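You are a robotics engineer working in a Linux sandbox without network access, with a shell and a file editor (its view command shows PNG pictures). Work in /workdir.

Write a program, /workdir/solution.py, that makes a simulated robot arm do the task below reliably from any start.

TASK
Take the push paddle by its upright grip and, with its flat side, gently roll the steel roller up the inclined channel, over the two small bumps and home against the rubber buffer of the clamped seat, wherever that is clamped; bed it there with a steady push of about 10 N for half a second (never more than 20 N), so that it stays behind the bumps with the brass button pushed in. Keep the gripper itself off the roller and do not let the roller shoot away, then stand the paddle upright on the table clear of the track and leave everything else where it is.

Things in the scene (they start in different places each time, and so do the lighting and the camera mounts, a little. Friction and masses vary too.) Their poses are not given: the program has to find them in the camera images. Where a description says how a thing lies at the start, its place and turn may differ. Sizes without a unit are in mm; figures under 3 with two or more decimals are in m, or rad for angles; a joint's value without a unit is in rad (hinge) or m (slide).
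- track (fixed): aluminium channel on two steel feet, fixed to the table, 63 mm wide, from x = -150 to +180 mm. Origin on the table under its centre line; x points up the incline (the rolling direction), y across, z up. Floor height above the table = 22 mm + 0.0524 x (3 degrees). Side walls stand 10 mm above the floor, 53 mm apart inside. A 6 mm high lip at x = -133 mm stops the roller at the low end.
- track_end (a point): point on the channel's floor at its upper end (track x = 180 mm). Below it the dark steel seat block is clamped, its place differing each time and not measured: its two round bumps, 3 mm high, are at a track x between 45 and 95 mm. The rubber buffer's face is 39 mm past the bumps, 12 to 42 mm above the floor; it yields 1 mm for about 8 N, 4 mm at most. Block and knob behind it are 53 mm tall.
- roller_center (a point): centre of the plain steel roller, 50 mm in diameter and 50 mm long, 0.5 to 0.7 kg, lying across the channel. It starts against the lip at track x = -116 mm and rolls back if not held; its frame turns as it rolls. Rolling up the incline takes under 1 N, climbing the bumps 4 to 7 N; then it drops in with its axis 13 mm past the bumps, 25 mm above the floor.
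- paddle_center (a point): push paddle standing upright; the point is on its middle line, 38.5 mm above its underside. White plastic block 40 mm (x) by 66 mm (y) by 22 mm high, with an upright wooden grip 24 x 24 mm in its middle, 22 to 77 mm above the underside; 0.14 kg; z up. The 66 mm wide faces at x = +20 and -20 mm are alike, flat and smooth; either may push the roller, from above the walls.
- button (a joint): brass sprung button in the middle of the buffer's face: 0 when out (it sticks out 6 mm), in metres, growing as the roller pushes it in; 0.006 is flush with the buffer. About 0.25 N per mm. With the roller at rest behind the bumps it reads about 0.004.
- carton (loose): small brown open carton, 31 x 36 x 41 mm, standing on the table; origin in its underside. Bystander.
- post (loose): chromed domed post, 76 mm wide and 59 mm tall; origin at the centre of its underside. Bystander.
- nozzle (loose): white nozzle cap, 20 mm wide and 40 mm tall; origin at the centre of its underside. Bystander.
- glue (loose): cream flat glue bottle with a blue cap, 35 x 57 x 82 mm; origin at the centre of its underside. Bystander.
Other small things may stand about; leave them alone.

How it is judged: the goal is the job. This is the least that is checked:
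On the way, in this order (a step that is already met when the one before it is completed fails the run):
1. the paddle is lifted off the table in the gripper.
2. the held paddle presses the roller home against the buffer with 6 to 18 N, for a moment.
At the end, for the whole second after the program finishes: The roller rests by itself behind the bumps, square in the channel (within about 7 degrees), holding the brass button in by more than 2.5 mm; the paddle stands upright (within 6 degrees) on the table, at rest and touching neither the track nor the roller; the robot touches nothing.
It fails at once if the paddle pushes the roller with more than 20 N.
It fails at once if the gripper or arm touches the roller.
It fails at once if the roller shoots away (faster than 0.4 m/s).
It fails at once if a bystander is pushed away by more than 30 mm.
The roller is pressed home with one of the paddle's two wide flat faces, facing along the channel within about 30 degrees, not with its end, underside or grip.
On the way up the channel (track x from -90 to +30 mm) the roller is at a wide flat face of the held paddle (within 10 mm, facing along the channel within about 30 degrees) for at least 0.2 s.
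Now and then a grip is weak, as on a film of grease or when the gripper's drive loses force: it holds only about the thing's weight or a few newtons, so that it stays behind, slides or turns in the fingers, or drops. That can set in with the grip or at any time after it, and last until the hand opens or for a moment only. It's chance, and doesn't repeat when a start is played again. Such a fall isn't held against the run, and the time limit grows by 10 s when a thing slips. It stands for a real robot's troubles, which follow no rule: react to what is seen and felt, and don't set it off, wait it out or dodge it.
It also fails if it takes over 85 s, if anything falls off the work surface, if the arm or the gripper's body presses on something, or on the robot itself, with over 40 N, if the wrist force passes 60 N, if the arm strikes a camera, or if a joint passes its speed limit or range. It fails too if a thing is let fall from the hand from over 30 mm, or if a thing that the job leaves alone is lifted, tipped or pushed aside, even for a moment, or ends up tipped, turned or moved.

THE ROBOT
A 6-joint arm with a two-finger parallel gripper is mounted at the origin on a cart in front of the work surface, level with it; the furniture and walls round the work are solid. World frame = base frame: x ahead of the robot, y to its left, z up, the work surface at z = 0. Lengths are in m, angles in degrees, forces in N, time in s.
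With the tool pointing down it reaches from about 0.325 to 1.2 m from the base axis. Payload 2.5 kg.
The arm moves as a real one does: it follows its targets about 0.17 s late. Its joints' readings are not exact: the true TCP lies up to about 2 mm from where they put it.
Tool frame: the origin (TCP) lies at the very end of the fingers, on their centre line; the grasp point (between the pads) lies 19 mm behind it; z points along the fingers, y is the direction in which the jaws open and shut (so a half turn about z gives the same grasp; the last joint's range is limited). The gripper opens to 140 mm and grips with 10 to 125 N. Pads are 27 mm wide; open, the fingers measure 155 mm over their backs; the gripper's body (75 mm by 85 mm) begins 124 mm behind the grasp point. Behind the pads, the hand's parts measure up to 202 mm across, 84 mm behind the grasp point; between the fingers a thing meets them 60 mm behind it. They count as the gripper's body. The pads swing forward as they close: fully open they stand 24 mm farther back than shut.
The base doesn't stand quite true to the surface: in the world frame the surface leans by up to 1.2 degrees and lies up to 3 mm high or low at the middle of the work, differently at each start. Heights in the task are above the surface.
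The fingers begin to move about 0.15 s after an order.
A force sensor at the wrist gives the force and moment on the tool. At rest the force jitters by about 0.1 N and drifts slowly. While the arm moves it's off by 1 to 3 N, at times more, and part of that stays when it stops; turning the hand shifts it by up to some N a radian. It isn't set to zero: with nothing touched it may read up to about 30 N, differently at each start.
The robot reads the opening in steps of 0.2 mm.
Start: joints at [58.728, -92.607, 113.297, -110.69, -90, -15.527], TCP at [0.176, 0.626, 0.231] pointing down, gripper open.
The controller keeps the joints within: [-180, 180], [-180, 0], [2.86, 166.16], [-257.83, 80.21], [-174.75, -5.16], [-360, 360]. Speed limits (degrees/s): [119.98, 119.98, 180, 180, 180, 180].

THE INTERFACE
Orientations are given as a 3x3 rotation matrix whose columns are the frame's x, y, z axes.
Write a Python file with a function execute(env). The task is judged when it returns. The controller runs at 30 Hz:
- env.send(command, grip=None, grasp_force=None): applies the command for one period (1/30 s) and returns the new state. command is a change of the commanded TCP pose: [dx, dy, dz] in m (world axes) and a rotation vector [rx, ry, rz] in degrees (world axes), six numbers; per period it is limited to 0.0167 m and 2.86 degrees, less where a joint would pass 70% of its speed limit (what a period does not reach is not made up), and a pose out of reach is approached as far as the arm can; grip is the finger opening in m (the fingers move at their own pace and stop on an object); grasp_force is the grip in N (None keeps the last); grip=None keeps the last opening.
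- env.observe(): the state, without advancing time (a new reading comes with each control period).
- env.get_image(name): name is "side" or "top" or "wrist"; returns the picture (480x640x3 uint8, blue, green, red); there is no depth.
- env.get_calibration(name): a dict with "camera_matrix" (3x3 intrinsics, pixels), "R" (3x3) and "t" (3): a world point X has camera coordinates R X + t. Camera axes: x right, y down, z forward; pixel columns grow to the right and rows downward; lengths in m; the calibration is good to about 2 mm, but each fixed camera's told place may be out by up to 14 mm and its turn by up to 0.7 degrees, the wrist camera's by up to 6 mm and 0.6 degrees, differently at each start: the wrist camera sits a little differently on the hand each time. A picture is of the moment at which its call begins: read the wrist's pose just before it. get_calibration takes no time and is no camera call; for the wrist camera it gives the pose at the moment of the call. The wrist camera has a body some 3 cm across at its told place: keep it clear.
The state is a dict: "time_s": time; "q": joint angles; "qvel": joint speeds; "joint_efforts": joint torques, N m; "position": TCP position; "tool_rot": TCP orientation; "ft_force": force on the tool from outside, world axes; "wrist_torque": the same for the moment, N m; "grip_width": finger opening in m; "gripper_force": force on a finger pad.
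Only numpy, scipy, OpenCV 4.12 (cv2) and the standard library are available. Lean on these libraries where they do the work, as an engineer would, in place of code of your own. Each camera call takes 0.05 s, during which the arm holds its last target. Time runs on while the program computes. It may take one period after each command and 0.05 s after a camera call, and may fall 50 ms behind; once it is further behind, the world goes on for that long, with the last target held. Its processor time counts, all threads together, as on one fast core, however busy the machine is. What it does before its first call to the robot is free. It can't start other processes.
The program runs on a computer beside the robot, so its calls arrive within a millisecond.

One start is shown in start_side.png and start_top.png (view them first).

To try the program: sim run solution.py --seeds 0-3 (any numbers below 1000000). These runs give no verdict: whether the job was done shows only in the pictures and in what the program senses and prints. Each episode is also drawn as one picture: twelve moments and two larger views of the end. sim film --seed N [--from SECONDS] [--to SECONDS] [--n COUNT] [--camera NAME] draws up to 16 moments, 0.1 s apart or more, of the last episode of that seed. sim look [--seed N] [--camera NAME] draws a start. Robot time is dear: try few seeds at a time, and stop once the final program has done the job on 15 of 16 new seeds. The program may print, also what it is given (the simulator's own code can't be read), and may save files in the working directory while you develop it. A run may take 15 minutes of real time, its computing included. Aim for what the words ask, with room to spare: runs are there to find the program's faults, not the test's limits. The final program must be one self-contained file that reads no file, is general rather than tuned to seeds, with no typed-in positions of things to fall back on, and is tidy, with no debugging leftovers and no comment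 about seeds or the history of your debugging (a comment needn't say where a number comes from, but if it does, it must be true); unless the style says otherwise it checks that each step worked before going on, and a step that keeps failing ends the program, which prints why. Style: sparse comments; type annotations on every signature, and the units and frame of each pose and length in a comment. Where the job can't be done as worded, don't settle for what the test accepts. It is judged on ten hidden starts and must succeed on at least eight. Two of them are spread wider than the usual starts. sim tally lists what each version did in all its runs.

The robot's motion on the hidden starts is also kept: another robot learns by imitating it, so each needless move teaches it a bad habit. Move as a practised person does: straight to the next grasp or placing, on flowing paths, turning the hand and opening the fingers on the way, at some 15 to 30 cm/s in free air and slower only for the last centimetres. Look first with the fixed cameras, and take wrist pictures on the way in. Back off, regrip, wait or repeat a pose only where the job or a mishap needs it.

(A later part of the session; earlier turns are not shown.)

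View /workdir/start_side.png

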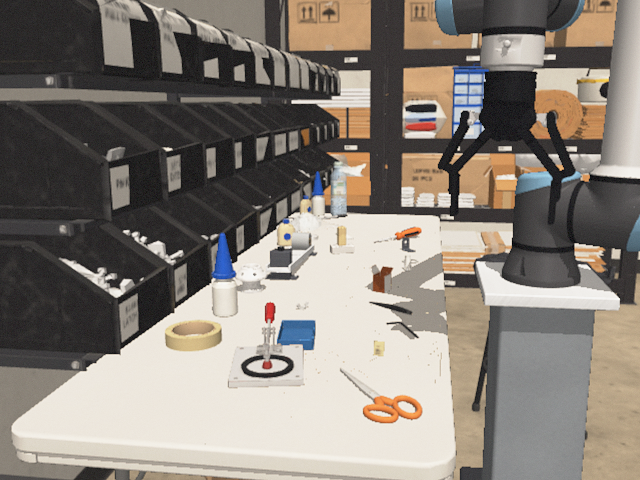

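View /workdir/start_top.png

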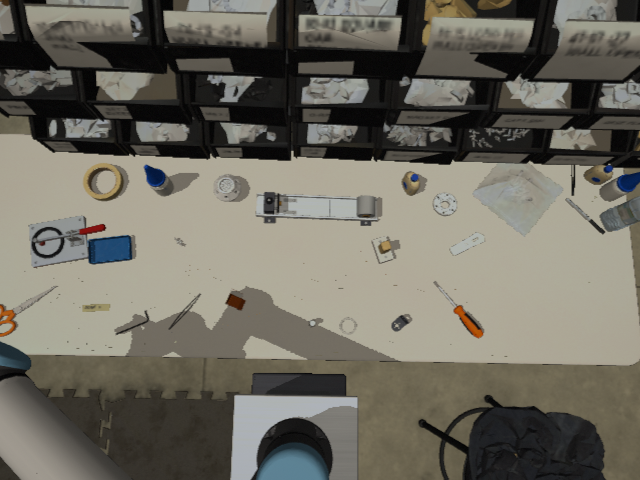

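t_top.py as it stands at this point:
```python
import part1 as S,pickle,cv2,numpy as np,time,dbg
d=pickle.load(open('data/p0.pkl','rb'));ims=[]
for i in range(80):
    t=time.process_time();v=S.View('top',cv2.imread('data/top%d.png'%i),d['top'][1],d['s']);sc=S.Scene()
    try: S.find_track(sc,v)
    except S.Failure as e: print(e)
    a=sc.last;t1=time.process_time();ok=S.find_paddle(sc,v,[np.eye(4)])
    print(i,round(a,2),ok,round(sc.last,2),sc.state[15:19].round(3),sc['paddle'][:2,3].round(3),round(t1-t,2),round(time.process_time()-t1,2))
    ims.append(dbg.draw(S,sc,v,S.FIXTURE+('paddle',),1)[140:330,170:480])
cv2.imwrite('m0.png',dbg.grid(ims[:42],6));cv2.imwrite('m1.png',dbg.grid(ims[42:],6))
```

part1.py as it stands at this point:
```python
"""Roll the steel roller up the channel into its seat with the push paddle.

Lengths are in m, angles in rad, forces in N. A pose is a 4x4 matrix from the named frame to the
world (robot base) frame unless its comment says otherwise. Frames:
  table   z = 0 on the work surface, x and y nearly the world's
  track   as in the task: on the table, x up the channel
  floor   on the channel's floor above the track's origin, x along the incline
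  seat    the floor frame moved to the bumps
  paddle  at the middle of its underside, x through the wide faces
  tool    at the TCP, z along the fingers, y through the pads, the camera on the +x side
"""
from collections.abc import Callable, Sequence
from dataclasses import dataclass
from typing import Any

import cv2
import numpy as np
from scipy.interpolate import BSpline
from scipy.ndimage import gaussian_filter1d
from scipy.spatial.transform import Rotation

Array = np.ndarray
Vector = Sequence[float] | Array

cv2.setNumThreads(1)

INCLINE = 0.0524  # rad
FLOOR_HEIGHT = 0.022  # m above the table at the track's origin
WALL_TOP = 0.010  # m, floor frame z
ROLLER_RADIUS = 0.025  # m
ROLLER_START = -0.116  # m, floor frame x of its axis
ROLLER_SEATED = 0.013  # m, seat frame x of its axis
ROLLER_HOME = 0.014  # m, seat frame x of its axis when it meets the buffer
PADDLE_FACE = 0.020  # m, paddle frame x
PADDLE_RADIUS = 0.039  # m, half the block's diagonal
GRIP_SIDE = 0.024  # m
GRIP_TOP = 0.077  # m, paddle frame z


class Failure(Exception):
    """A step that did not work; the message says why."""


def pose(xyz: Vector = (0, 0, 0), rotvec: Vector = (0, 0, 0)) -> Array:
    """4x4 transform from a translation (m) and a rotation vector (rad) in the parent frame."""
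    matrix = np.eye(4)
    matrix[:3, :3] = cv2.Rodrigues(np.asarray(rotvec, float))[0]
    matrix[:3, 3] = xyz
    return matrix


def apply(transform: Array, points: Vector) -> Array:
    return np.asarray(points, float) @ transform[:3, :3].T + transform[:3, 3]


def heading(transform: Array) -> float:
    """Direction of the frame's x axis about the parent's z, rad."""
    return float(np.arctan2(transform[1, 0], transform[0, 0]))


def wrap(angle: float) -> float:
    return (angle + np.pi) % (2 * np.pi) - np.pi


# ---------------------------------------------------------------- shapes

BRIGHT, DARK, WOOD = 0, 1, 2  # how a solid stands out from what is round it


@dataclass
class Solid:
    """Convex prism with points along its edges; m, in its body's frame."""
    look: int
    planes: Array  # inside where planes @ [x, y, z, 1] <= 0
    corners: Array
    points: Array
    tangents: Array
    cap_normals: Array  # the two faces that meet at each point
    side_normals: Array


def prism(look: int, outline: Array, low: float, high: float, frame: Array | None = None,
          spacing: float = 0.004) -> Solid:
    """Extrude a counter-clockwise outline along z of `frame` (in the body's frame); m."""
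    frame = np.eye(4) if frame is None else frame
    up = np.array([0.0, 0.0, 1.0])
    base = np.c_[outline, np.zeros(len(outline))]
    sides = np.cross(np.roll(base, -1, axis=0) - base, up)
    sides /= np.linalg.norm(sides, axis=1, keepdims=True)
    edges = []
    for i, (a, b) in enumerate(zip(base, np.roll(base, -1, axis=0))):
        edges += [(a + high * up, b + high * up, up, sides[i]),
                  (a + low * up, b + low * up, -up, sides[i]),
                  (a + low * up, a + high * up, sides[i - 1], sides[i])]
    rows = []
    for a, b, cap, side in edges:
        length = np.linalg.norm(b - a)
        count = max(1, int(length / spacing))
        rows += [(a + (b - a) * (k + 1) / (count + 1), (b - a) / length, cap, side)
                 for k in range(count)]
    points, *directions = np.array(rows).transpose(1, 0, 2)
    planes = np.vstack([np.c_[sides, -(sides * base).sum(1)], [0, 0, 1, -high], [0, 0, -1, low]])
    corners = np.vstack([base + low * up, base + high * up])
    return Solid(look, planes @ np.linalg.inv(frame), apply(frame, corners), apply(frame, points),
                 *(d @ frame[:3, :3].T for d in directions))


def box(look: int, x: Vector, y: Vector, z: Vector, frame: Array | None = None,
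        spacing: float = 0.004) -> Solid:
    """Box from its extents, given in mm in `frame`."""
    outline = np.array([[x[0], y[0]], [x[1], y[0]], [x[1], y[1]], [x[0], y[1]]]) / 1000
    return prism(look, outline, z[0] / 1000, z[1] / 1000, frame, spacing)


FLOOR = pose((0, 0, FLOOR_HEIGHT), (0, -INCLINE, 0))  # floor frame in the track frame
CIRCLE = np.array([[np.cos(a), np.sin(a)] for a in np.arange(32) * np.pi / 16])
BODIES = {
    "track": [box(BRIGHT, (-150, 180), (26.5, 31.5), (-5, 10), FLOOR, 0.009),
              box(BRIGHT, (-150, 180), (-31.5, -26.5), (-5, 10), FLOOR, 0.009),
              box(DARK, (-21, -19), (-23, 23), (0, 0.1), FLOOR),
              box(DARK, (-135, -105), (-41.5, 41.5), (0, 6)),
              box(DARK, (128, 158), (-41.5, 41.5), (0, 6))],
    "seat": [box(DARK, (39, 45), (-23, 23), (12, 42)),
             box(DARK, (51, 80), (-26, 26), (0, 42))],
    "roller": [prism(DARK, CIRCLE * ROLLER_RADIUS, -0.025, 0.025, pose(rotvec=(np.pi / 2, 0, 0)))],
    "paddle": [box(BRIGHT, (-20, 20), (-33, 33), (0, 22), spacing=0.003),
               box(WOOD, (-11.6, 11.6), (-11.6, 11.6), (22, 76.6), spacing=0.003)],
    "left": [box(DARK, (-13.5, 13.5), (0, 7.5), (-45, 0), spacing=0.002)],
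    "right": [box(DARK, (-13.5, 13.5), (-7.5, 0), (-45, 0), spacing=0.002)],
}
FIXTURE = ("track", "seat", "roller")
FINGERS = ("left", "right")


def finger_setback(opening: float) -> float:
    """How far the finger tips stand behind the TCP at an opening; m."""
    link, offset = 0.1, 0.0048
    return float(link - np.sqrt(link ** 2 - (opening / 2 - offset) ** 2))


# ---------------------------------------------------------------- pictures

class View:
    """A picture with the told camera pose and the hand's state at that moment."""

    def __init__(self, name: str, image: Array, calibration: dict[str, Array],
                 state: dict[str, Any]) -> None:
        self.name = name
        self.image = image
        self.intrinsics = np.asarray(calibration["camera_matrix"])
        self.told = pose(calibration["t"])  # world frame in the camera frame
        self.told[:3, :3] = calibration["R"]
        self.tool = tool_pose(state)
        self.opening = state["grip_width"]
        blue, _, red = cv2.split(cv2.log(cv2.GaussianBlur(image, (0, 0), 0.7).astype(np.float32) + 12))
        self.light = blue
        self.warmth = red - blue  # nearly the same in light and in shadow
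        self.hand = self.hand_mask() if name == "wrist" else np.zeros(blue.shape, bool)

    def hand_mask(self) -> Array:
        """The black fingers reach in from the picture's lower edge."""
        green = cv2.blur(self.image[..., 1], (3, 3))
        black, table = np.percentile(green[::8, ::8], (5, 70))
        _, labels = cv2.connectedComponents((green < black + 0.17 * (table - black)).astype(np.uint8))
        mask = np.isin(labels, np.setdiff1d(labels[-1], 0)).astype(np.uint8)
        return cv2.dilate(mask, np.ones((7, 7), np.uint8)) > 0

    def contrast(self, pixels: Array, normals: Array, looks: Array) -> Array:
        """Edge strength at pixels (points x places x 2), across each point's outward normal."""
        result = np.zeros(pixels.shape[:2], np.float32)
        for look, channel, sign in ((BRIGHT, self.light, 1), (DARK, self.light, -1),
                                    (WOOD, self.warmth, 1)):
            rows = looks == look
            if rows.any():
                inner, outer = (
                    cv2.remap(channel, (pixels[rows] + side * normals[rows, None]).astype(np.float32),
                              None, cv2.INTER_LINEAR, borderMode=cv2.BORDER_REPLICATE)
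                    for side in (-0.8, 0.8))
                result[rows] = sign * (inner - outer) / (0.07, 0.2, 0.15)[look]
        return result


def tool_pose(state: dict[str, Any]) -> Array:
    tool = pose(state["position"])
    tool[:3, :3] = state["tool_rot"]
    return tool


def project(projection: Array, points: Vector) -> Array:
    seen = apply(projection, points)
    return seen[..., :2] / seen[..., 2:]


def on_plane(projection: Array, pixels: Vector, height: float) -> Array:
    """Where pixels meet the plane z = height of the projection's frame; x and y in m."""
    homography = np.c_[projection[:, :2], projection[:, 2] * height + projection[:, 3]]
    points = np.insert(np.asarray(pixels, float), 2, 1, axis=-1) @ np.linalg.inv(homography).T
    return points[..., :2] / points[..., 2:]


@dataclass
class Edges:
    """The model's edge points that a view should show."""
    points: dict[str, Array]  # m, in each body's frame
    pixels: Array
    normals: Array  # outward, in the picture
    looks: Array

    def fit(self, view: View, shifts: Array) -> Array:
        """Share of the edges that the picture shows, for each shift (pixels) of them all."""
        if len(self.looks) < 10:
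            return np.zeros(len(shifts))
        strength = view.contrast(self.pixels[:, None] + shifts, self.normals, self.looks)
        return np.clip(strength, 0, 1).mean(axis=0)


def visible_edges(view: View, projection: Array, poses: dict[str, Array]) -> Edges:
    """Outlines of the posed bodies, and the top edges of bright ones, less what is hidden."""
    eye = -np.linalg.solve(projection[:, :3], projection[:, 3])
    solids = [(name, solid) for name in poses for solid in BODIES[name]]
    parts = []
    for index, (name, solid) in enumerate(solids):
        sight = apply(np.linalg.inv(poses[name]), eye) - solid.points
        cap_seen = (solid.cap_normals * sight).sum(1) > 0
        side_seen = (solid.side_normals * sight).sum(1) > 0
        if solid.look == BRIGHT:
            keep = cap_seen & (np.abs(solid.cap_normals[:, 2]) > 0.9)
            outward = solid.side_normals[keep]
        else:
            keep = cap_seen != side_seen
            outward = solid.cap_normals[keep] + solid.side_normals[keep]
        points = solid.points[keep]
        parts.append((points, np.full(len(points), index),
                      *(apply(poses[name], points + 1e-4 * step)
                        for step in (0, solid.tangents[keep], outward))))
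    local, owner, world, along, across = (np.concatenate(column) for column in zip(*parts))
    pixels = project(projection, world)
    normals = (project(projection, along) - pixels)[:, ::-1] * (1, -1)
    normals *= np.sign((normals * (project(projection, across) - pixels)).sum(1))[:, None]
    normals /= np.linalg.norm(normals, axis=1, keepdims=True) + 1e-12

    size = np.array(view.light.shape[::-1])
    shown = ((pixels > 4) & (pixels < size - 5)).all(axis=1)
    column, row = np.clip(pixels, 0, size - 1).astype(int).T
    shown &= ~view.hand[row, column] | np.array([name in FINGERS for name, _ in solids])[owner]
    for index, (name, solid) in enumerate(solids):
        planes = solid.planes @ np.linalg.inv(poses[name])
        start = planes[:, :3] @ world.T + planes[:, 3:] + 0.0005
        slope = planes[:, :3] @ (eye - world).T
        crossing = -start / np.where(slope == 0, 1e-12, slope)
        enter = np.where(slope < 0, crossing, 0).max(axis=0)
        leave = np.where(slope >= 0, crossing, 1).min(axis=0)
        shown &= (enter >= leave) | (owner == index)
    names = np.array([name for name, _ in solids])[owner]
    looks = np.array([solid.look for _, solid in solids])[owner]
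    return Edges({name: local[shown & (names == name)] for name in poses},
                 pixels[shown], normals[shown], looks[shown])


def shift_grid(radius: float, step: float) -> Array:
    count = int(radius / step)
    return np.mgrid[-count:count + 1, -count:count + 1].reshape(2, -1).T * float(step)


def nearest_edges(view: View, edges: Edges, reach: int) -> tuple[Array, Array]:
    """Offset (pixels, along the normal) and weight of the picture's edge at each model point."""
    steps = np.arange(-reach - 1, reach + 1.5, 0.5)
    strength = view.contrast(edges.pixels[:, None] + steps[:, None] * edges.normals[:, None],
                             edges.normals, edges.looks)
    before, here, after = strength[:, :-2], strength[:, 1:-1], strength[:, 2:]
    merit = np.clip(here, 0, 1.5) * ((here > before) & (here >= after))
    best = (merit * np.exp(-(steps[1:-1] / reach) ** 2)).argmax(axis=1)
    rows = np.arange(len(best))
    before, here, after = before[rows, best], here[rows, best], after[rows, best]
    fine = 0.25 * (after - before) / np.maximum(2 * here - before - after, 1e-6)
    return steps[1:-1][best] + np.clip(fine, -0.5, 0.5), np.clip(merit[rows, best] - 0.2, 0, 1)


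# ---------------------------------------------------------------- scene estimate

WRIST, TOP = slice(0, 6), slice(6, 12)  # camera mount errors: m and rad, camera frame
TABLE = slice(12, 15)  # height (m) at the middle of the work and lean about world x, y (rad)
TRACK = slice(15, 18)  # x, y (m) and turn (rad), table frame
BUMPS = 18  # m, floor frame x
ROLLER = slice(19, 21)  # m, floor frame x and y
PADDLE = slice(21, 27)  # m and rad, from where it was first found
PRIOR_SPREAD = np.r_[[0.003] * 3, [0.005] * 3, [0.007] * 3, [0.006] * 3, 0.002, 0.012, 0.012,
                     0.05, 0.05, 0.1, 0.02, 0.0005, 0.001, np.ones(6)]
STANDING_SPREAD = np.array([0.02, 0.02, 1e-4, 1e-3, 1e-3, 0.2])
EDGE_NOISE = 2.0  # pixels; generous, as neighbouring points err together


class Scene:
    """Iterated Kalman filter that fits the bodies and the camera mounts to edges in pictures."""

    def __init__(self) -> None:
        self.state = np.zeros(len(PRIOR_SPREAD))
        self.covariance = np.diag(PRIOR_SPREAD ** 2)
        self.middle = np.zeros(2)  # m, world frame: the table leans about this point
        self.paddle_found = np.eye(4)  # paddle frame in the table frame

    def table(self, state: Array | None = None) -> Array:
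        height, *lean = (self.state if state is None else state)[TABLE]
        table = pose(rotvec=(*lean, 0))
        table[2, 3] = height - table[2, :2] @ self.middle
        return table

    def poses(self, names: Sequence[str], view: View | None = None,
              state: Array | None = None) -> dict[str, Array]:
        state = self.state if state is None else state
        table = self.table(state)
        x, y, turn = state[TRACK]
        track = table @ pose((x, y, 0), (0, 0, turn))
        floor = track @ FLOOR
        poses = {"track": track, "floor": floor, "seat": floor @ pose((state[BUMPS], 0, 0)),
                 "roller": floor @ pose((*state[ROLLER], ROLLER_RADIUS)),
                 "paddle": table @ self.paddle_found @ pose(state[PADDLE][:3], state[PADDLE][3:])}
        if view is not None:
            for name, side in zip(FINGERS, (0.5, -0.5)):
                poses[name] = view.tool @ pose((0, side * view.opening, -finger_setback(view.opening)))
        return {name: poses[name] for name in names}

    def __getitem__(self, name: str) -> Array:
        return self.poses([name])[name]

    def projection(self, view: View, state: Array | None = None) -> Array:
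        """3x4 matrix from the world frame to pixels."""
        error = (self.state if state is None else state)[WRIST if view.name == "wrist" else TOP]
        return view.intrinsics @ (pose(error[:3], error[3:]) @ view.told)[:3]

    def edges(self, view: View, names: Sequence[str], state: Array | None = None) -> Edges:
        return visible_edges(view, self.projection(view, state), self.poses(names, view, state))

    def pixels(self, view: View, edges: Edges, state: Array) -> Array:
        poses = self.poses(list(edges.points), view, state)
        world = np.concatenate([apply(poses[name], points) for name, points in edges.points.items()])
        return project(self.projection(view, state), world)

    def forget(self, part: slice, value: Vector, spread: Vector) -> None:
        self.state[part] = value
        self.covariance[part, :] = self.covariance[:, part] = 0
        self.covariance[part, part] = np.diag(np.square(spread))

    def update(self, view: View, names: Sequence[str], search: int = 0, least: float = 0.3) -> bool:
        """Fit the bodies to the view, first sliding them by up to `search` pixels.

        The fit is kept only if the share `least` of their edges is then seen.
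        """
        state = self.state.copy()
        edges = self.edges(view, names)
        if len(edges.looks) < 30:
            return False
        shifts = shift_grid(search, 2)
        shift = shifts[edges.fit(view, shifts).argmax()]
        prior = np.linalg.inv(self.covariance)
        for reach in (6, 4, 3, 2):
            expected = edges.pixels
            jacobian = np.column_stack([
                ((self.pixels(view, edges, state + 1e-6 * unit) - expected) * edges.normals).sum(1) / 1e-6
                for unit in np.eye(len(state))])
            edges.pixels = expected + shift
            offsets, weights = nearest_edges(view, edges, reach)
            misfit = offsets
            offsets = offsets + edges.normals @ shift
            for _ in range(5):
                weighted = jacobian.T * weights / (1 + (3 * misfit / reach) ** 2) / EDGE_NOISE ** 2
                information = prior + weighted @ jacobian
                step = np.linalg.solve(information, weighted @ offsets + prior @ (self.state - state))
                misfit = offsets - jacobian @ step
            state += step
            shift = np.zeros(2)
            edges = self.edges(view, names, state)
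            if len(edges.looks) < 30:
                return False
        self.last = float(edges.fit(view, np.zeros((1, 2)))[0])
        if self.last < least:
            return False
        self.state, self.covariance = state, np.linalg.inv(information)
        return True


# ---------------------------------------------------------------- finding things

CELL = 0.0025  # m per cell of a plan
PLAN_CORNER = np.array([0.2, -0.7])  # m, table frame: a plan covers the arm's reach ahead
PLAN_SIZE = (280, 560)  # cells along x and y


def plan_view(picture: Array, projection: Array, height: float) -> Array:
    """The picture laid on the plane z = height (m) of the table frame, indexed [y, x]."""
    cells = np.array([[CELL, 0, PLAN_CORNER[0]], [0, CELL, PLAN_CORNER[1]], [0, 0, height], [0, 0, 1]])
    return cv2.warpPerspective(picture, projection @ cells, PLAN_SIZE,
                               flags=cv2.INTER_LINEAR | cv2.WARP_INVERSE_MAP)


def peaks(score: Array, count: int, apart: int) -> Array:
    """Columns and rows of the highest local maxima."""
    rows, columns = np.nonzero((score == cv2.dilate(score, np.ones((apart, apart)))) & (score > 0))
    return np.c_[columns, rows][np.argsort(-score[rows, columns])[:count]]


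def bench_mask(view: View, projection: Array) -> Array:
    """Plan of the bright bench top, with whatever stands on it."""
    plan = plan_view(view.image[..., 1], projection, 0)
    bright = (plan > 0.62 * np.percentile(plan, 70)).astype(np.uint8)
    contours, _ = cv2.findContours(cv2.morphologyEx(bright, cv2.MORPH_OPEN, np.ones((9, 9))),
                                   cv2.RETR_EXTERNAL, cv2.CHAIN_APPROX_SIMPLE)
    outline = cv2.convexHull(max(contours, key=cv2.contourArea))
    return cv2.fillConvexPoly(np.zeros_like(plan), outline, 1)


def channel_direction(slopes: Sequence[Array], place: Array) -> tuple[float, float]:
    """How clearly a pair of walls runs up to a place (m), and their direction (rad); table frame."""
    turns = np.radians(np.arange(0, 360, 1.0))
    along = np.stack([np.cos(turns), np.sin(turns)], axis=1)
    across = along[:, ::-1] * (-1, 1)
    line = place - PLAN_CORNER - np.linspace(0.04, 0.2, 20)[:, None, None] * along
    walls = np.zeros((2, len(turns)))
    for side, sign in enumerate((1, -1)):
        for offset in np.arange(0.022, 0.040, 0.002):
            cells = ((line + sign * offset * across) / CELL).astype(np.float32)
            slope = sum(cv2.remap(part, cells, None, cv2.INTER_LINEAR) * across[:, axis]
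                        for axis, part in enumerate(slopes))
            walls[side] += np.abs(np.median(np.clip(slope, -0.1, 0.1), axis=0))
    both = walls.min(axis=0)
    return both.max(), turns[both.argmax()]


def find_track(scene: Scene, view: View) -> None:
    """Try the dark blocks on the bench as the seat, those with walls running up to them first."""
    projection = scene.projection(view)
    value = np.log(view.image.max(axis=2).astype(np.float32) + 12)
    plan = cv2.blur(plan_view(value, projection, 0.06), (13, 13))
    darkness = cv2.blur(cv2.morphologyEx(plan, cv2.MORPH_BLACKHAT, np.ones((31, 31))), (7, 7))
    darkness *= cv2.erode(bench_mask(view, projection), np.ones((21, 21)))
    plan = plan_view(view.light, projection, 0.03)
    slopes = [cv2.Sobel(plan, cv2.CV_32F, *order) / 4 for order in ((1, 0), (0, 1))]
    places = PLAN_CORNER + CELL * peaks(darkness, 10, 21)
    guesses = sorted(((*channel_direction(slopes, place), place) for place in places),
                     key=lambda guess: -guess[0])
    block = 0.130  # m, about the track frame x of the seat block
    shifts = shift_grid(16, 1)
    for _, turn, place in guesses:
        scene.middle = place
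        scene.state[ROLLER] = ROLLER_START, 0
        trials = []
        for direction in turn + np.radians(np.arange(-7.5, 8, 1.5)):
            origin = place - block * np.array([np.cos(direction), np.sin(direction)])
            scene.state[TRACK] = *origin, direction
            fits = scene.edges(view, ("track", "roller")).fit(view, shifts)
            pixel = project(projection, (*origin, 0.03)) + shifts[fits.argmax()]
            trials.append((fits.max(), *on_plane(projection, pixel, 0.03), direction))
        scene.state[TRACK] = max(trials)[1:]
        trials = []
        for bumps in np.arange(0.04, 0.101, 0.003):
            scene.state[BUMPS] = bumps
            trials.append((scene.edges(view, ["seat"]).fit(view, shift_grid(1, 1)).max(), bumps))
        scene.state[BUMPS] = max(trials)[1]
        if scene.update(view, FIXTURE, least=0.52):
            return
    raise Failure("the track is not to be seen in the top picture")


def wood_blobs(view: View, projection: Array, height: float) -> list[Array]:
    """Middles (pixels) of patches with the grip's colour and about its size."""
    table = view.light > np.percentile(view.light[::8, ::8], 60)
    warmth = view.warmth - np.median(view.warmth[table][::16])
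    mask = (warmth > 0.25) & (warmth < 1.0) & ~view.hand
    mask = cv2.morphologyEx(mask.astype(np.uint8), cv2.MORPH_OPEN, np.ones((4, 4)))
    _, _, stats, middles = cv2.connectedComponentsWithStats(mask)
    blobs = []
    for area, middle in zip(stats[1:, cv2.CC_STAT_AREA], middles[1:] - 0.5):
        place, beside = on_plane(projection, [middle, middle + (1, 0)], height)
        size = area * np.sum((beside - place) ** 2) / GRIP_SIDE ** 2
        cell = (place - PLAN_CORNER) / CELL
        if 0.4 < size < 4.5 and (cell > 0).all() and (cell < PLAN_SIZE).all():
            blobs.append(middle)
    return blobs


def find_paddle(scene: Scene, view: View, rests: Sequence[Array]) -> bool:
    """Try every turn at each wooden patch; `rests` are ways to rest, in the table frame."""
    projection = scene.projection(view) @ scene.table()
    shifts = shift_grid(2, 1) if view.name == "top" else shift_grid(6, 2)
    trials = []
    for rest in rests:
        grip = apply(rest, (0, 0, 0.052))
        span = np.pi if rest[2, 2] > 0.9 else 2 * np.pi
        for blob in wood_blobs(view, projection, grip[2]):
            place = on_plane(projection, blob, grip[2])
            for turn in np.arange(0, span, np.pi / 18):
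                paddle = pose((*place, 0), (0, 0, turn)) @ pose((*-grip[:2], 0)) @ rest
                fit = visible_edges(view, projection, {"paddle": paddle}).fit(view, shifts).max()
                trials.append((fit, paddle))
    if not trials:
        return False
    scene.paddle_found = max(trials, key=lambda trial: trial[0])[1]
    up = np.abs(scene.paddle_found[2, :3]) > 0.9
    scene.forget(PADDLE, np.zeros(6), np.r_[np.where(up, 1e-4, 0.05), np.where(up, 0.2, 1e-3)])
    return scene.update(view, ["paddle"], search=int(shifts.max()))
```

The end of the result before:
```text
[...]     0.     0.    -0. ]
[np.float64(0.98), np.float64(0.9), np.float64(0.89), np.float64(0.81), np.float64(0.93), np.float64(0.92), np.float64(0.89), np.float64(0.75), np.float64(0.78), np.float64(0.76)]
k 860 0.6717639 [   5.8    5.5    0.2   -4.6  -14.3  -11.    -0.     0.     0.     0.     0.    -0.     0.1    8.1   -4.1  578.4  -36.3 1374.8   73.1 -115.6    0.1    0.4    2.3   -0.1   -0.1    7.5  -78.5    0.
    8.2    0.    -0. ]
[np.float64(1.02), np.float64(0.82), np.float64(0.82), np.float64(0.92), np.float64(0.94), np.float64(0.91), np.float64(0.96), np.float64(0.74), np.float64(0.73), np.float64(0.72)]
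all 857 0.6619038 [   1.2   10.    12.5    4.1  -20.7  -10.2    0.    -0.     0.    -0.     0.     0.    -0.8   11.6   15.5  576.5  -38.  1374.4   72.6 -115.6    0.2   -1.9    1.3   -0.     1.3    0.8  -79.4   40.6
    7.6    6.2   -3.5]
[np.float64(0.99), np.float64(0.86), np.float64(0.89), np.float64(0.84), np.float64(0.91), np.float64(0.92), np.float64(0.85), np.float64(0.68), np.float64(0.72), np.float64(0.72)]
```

```bash
cd /workdir; sed -e 's/dict(none.*\.items()/dict(none=[1e-7]*4).items()/' t_batch.py > t_b2.py; cat >> t_b2.py <<'E'
sc.state=x[:27]
def z(i,x,y,w=200,h=150,f=4): return cv2.convertScaleAbs(dbg.draw(S,sc,V[i],names+S.FINGERS,f)[y*f:(y+h)*f,x*f:(x+w)*f],alpha=1.3)
cv2.imwrite('a.png',dbg.grid([z(6,150,60),z(8,0,150),z(9,200,130,h=150),z(9,440,140),z(11,20,150),z(12,250,180),z(8,100,250),z(8,440,250)],2))
E
python3 t_b2.py
```

View /workdir/a.png

```text
none 862 0.67223626 [   5.9    3.2   -0.6   -9.5  -13.3  -11.    -0.    -0.    -0.    -0.    -0.     0.     0.5    8.1   -8.7  578.1  -35.7 1374.7   72.8 -115.5    0.1    0.2    3.    -0.1   -0.2    9.5  -80.     0.
    0.     0.    -0. ]
[np.float64(0.97), np.float64(0.83), np.float64(0.82), np.float64(0.91), np.float64(0.95), np.float64(0.93), np.float64(0.95), np.float64(0.75), np.float64(0.75), np.float64(0.72)]
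```

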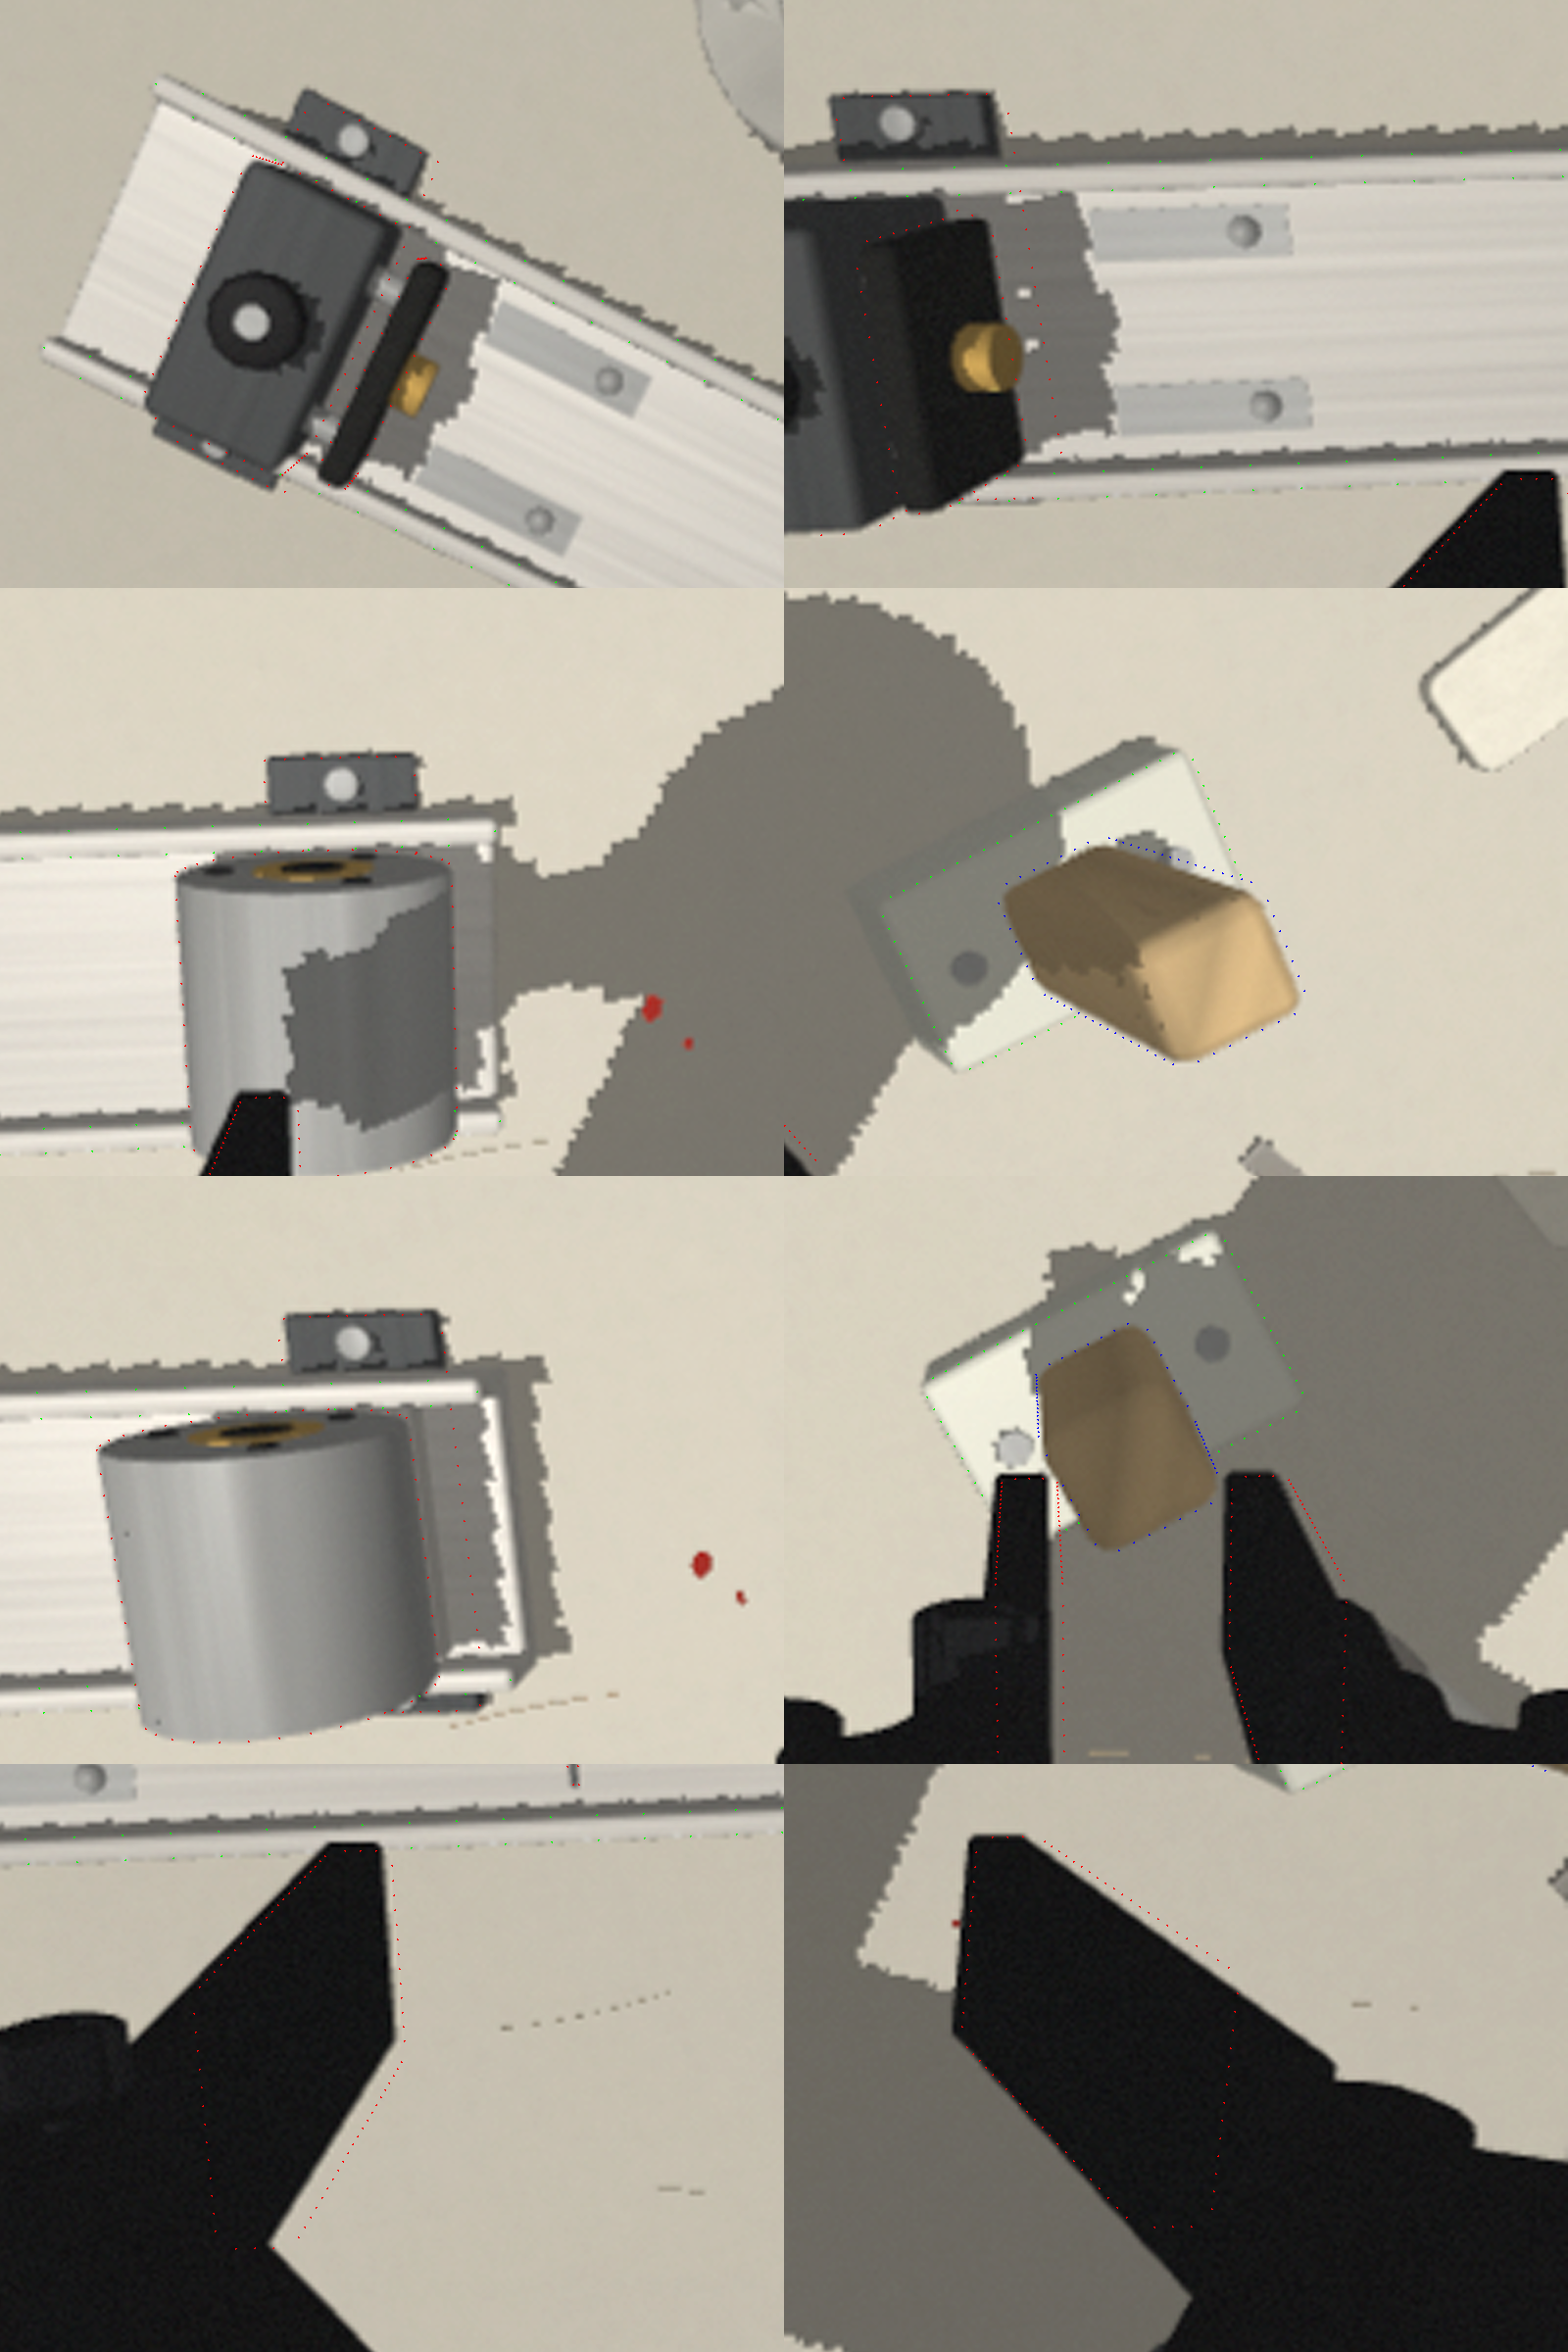

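```bash
cd /workdir; python3 - <<'E'
s=open('part1.py').read()
s=s.replace("from scipy.interpolate import BSpline\nfrom scipy.ndimage import gaussian_filter1d\n","")
s=s.replace("from collections.abc import Callable, Sequence\n","from collections.abc import Callable, Sequence\nfrom copy import deepcopy\n")
s=s.replace("cv2.split(cv2.log(cv2.GaussianBlur(image, (0, 0), 0.7).astype(np.float32) + 12))","cv2.split(cv2.GaussianBlur(cv2.log(image.astype(np.float32) + 20), (0, 0), 0.7))")
s=s.replace("(0.07, 0.2, 0.15)","(0.065, 0.18, 0.14)")
s=s.replace('''               box(WOOD, (-11.6, 11.6), (-11.6, 11.6), (22, 76.6), spacing=0.003)],''','''               prism(WOOD, ROUNDED_GRIP, 0.022, 0.076, spacing=0.003)],''')
s=s.replace('''BODIES = {''','''ROUNDED_GRIP = np.array([[12, -10], [12, 10], [10, 12], [-10, 12],
                         [-12, 10], [-12, -10], [-10, -12], [10, -12]]) / 1000
BODIES = {''')
s=s.replace("(128, 158)","(130, 160)")
a=s.index("    def update(self");b=s.index("# ---------------------------------------------------------------- finding")
s=s[:a]+'''    def update(self, view: View, names: Sequence[str], search: int = 0, least: float = 0.35) -> bool:
        """Fit the bodies to the view, first sliding them by up to `search` pixels.

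        The fit is kept only if the share `least` of their edges is then seen.
        """
        edges = self.edges(view, names)
        self.last = 0
        if len(edges.looks) < 30:
            return False
        expected = edges.pixels
        jacobian = np.column_stack([
            ((self.pixels(view, edges, self.state + 1e-6 * unit) - expected) * edges.normals).sum(1) / 1e-6
            for unit in np.eye(len(self.state))])
        shifts = shift_grid(search, 2)
        edges.pixels = expected + shifts[edges.fit(view, shifts).argmax()]
        prior = np.linalg.inv(self.covariance)
        for reach in (6, 4, 3, 3, 2):
            misfit, weights = nearest_edges(view, edges, reach)
            offsets = misfit + ((edges.pixels - expected) * edges.normals).sum(1)
            for _ in range(5):
                weighted = jacobian.T * weights / (1 + (3 * misfit / reach) ** 2) / EDGE_NOISE ** 2
                information = prior + weighted @ jacobian
                step = np.linalg.solve(information, weighted @ offsets)
                misfit = offsets - jacobian @ step
            edges.pixels = self.pixels(view, edges, self.state + step)
        self.last = float(edges.fit(view, np.zeros((1, 2)))[0])
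        if self.last < least:
            return False
        self.state = self.state + step
        self.covariance = np.linalg.inv(information)
        self.covariance[WRIST, WRIST] += np.diag(WRIST_WANDER ** 2)
        return True

    def search_radius(self, view: View, name: str) -> int:
        """How many pixels from its expected place a body may show."""
        origin = Edges({name: np.zeros((1, 3))}, *[np.empty(0)] * 3)
        pixel = self.pixels(view, origin, self.state)
        jacobian = np.vstack([self.pixels(view, origin, self.state + 1e-6 * unit) - pixel
                              for unit in np.eye(len(self.state))]) / 1e-6
        return int(np.clip(3 * np.sqrt((jacobian.T @ self.covariance @ jacobian).diagonal().max()), 4, 40))

    def expect_paddle(self, paddle: Array, spread: Vector) -> None:
        """Start afresh from a paddle pose, unsure by `spread` (m and rad, paddle frame)."""
        self.paddle_found = np.linalg.inv(self.table()) @ paddle
        self.forget(PADDLE, np.zeros(6), spread)


'''+s[b:]
s=s.replace("EDGE_NOISE = 2.0","WRIST_WANDER = np.r_[[0.0002] * 3, [0.0005] * 3]  # per fit: the joint readings are not exact\nEDGE_NOISE = 2.5")
s=s.replace("    return scene.update(view, [\"paddle\"], search=int(shifts.max()))","    return scene.update(view, [\"paddle\"], search=int(shifts.max()), least=0.45)")
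s=s.replace("    shifts = shift_grid(16, 1)\n","    shifts = shift_grid(15, 1.5)\n")
s=s.replace('''    guesses = sorted(((*channel_direction(slopes, place), place) for place in places),
                     key=lambda guess: -guess[0])''','''    guesses = []
    for (column, row), place in zip(cells, PLAN_CORNER + CELL * cells):
        walls, turn = channel_direction(slopes, place)
        guesses.append((walls * darkness[row, column], turn, place))
    guesses.sort(key=lambda guess: -guess[0])''').replace("    places = PLAN_CORNER + CELL * peaks(darkness, 10, 21)\n","    cells = peaks(darkness, 10, 21)\n")
s=s.replace("cv2.erode(bench_mask(view, projection), np.ones((21, 21)))","cv2.erode(bench_mask(view, projection), np.ones((25, 25)))")
s=s.replace('''    outline = cv2.convexHull(max(contours, key=cv2.contourArea))
    return cv2.fillConvexPoly(np.zeros_like(plan), outline, 1)''','''    bench = cv2.drawContours(np.zeros_like(plan), [max(contours, key=cv2.contourArea)], 0, 1, cv2.FILLED)
    return cv2.morphologyEx(bench, cv2.MORPH_CLOSE, np.ones((101, 1)))''')
s=s.replace("bright = (plan > 0.62 *","bright = (plan > 0.45 *")
s+='''

class Clutter:
    """What the top picture shows standing on the bench, apart from the track and the paddle."""

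    def __init__(self, scene: Scene, view: View) -> None:
        projection = scene.projection(view) @ scene.table()
        plan = plan_view(view.image, projection, 0)
        ratio = np.log((plan + np.float32(20)) / (cv2.medianBlur(plan, 61) + np.float32(20)))
        marked = (np.abs(ratio).max(axis=2) > 0.09).astype(np.uint8)
        marked = cv2.morphologyEx(marked, cv2.MORPH_CLOSE, np.ones((3, 3)))
        for name, body in scene.poses(FIXTURE + ("paddle",)).items():
            corners = apply(body, np.vstack([solid.corners for solid in BODIES[name]]))
            outline = on_plane(projection, project(scene.projection(view), corners), 0)
            outline = cv2.convexHull(np.round((outline - PLAN_CORNER) / CELL).astype(np.int32))
            cv2.fillConvexPoly(marked, outline, 0)
            cv2.polylines(marked, [outline], True, 0, 5)
        _, labels, stats, _ = cv2.connectedComponentsWithStats(marked)
        scratch = stats[:, cv2.CC_STAT_AREA] < 14
        scratch |= stats[:, [cv2.CC_STAT_WIDTH, cv2.CC_STAT_HEIGHT]].min(axis=1) < 4
        bench = bench_mask(view, projection)
        free = ((marked == 0) | scratch[labels]) & (bench > 0)
        self.distance = CELL * cv2.distanceTransform(free.astype(np.uint8), cv2.DIST_L2, 5)
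        far_edge = bench.shape[1] - bench[bench.any(axis=1), ::-1].argmax(axis=1)
        self.rack = PLAN_CORNER[0] + CELL * np.median(far_edge)  # m, world x of the bench's far edge

    def room(self, places: Array) -> Array:
        """Distance to the nearest thing from places (x, y first, table frame); m."""
        cells = np.round((places[..., :2] - PLAN_CORNER) / CELL).astype(int)
        cells = np.clip(cells, 0, np.array(PLAN_SIZE) - 1)
        return self.distance[cells[..., 1], cells[..., 0]]
'''
open('part1.py','w').write(s)
E
sed -i 's/^    ims.append.*/    t=time.process_time();C=S.Clutter(sc,v);im=S.plan_view(v.image,sc.projection(v)@sc.table(),0);im[C.distance==0]\/\/=np.array([2,2,1],np.uint8);ims.append(cv2.rotate(im[110:430,20:260],cv2.ROTATE_90_COUNTERCLOCKWISE)[:,::-1]);print(" "*60,i,"rack",round(C.rack,3),round(time.process_time()-t,3)) if i%10==0 else 0/' t_top.py
OMP_NUM_THREADS=1 python3 t_top.py | awk '$2<0.62 || $(NF-1)>0.35|| /not/ || /False/'
```

View /workdir/m1.png

```text
0 0.74 True 0.85 [ 0.583 -0.038  1.368  0.073] [ 0.524 -0.327] 0.43 0.11
                                                             0 rack 0.808 0.062
10 0.72 True 0.76 [0.496 0.105 1.45  0.062] [ 0.426 -0.277] 0.54 0.19
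                                                             10 rack 0.82 0.049
19 0.7 True 0.95 [0.472 0.171 1.393 0.057] [ 0.532 -0.203] 0.38 0.11
                                                             20 rack 0.818 0.036
24 0.73 True 0.77 [ 0.568 -0.048  1.569  0.082] [ 0.444 -0.211] 1.02 0.12
                                                             30 rack 0.825 0.037
33 0.73 True 0.76 [ 0.539 -0.033  1.365  0.053] [ 0.403 -0.233] 0.37 0.13
                                                             40 rack 0.81 0.038
                                                             50 rack 0.812 0.04
                                                             60 rack 0.822 0.038
70 0.76 True 0.88 [0.502 0.015 1.511 0.064] [ 0.474 -0.257] 0.52 0.15
                                                             70 rack 0.845 0.04
73 0.72 True 0.81 [ 0.56  -0.045  1.835  0.081] [ 0.431 -0.242] 0.38 0.08
75 0.72 True 0.97 [0.606 0.05  1.722 0.082] [ 0.514 -0.307] 0.47 0.1
79 0.73 True 0.92 [0.549 0.003 1.352 0.049] [ 0.423 -0.235] 0.48 0.16
```

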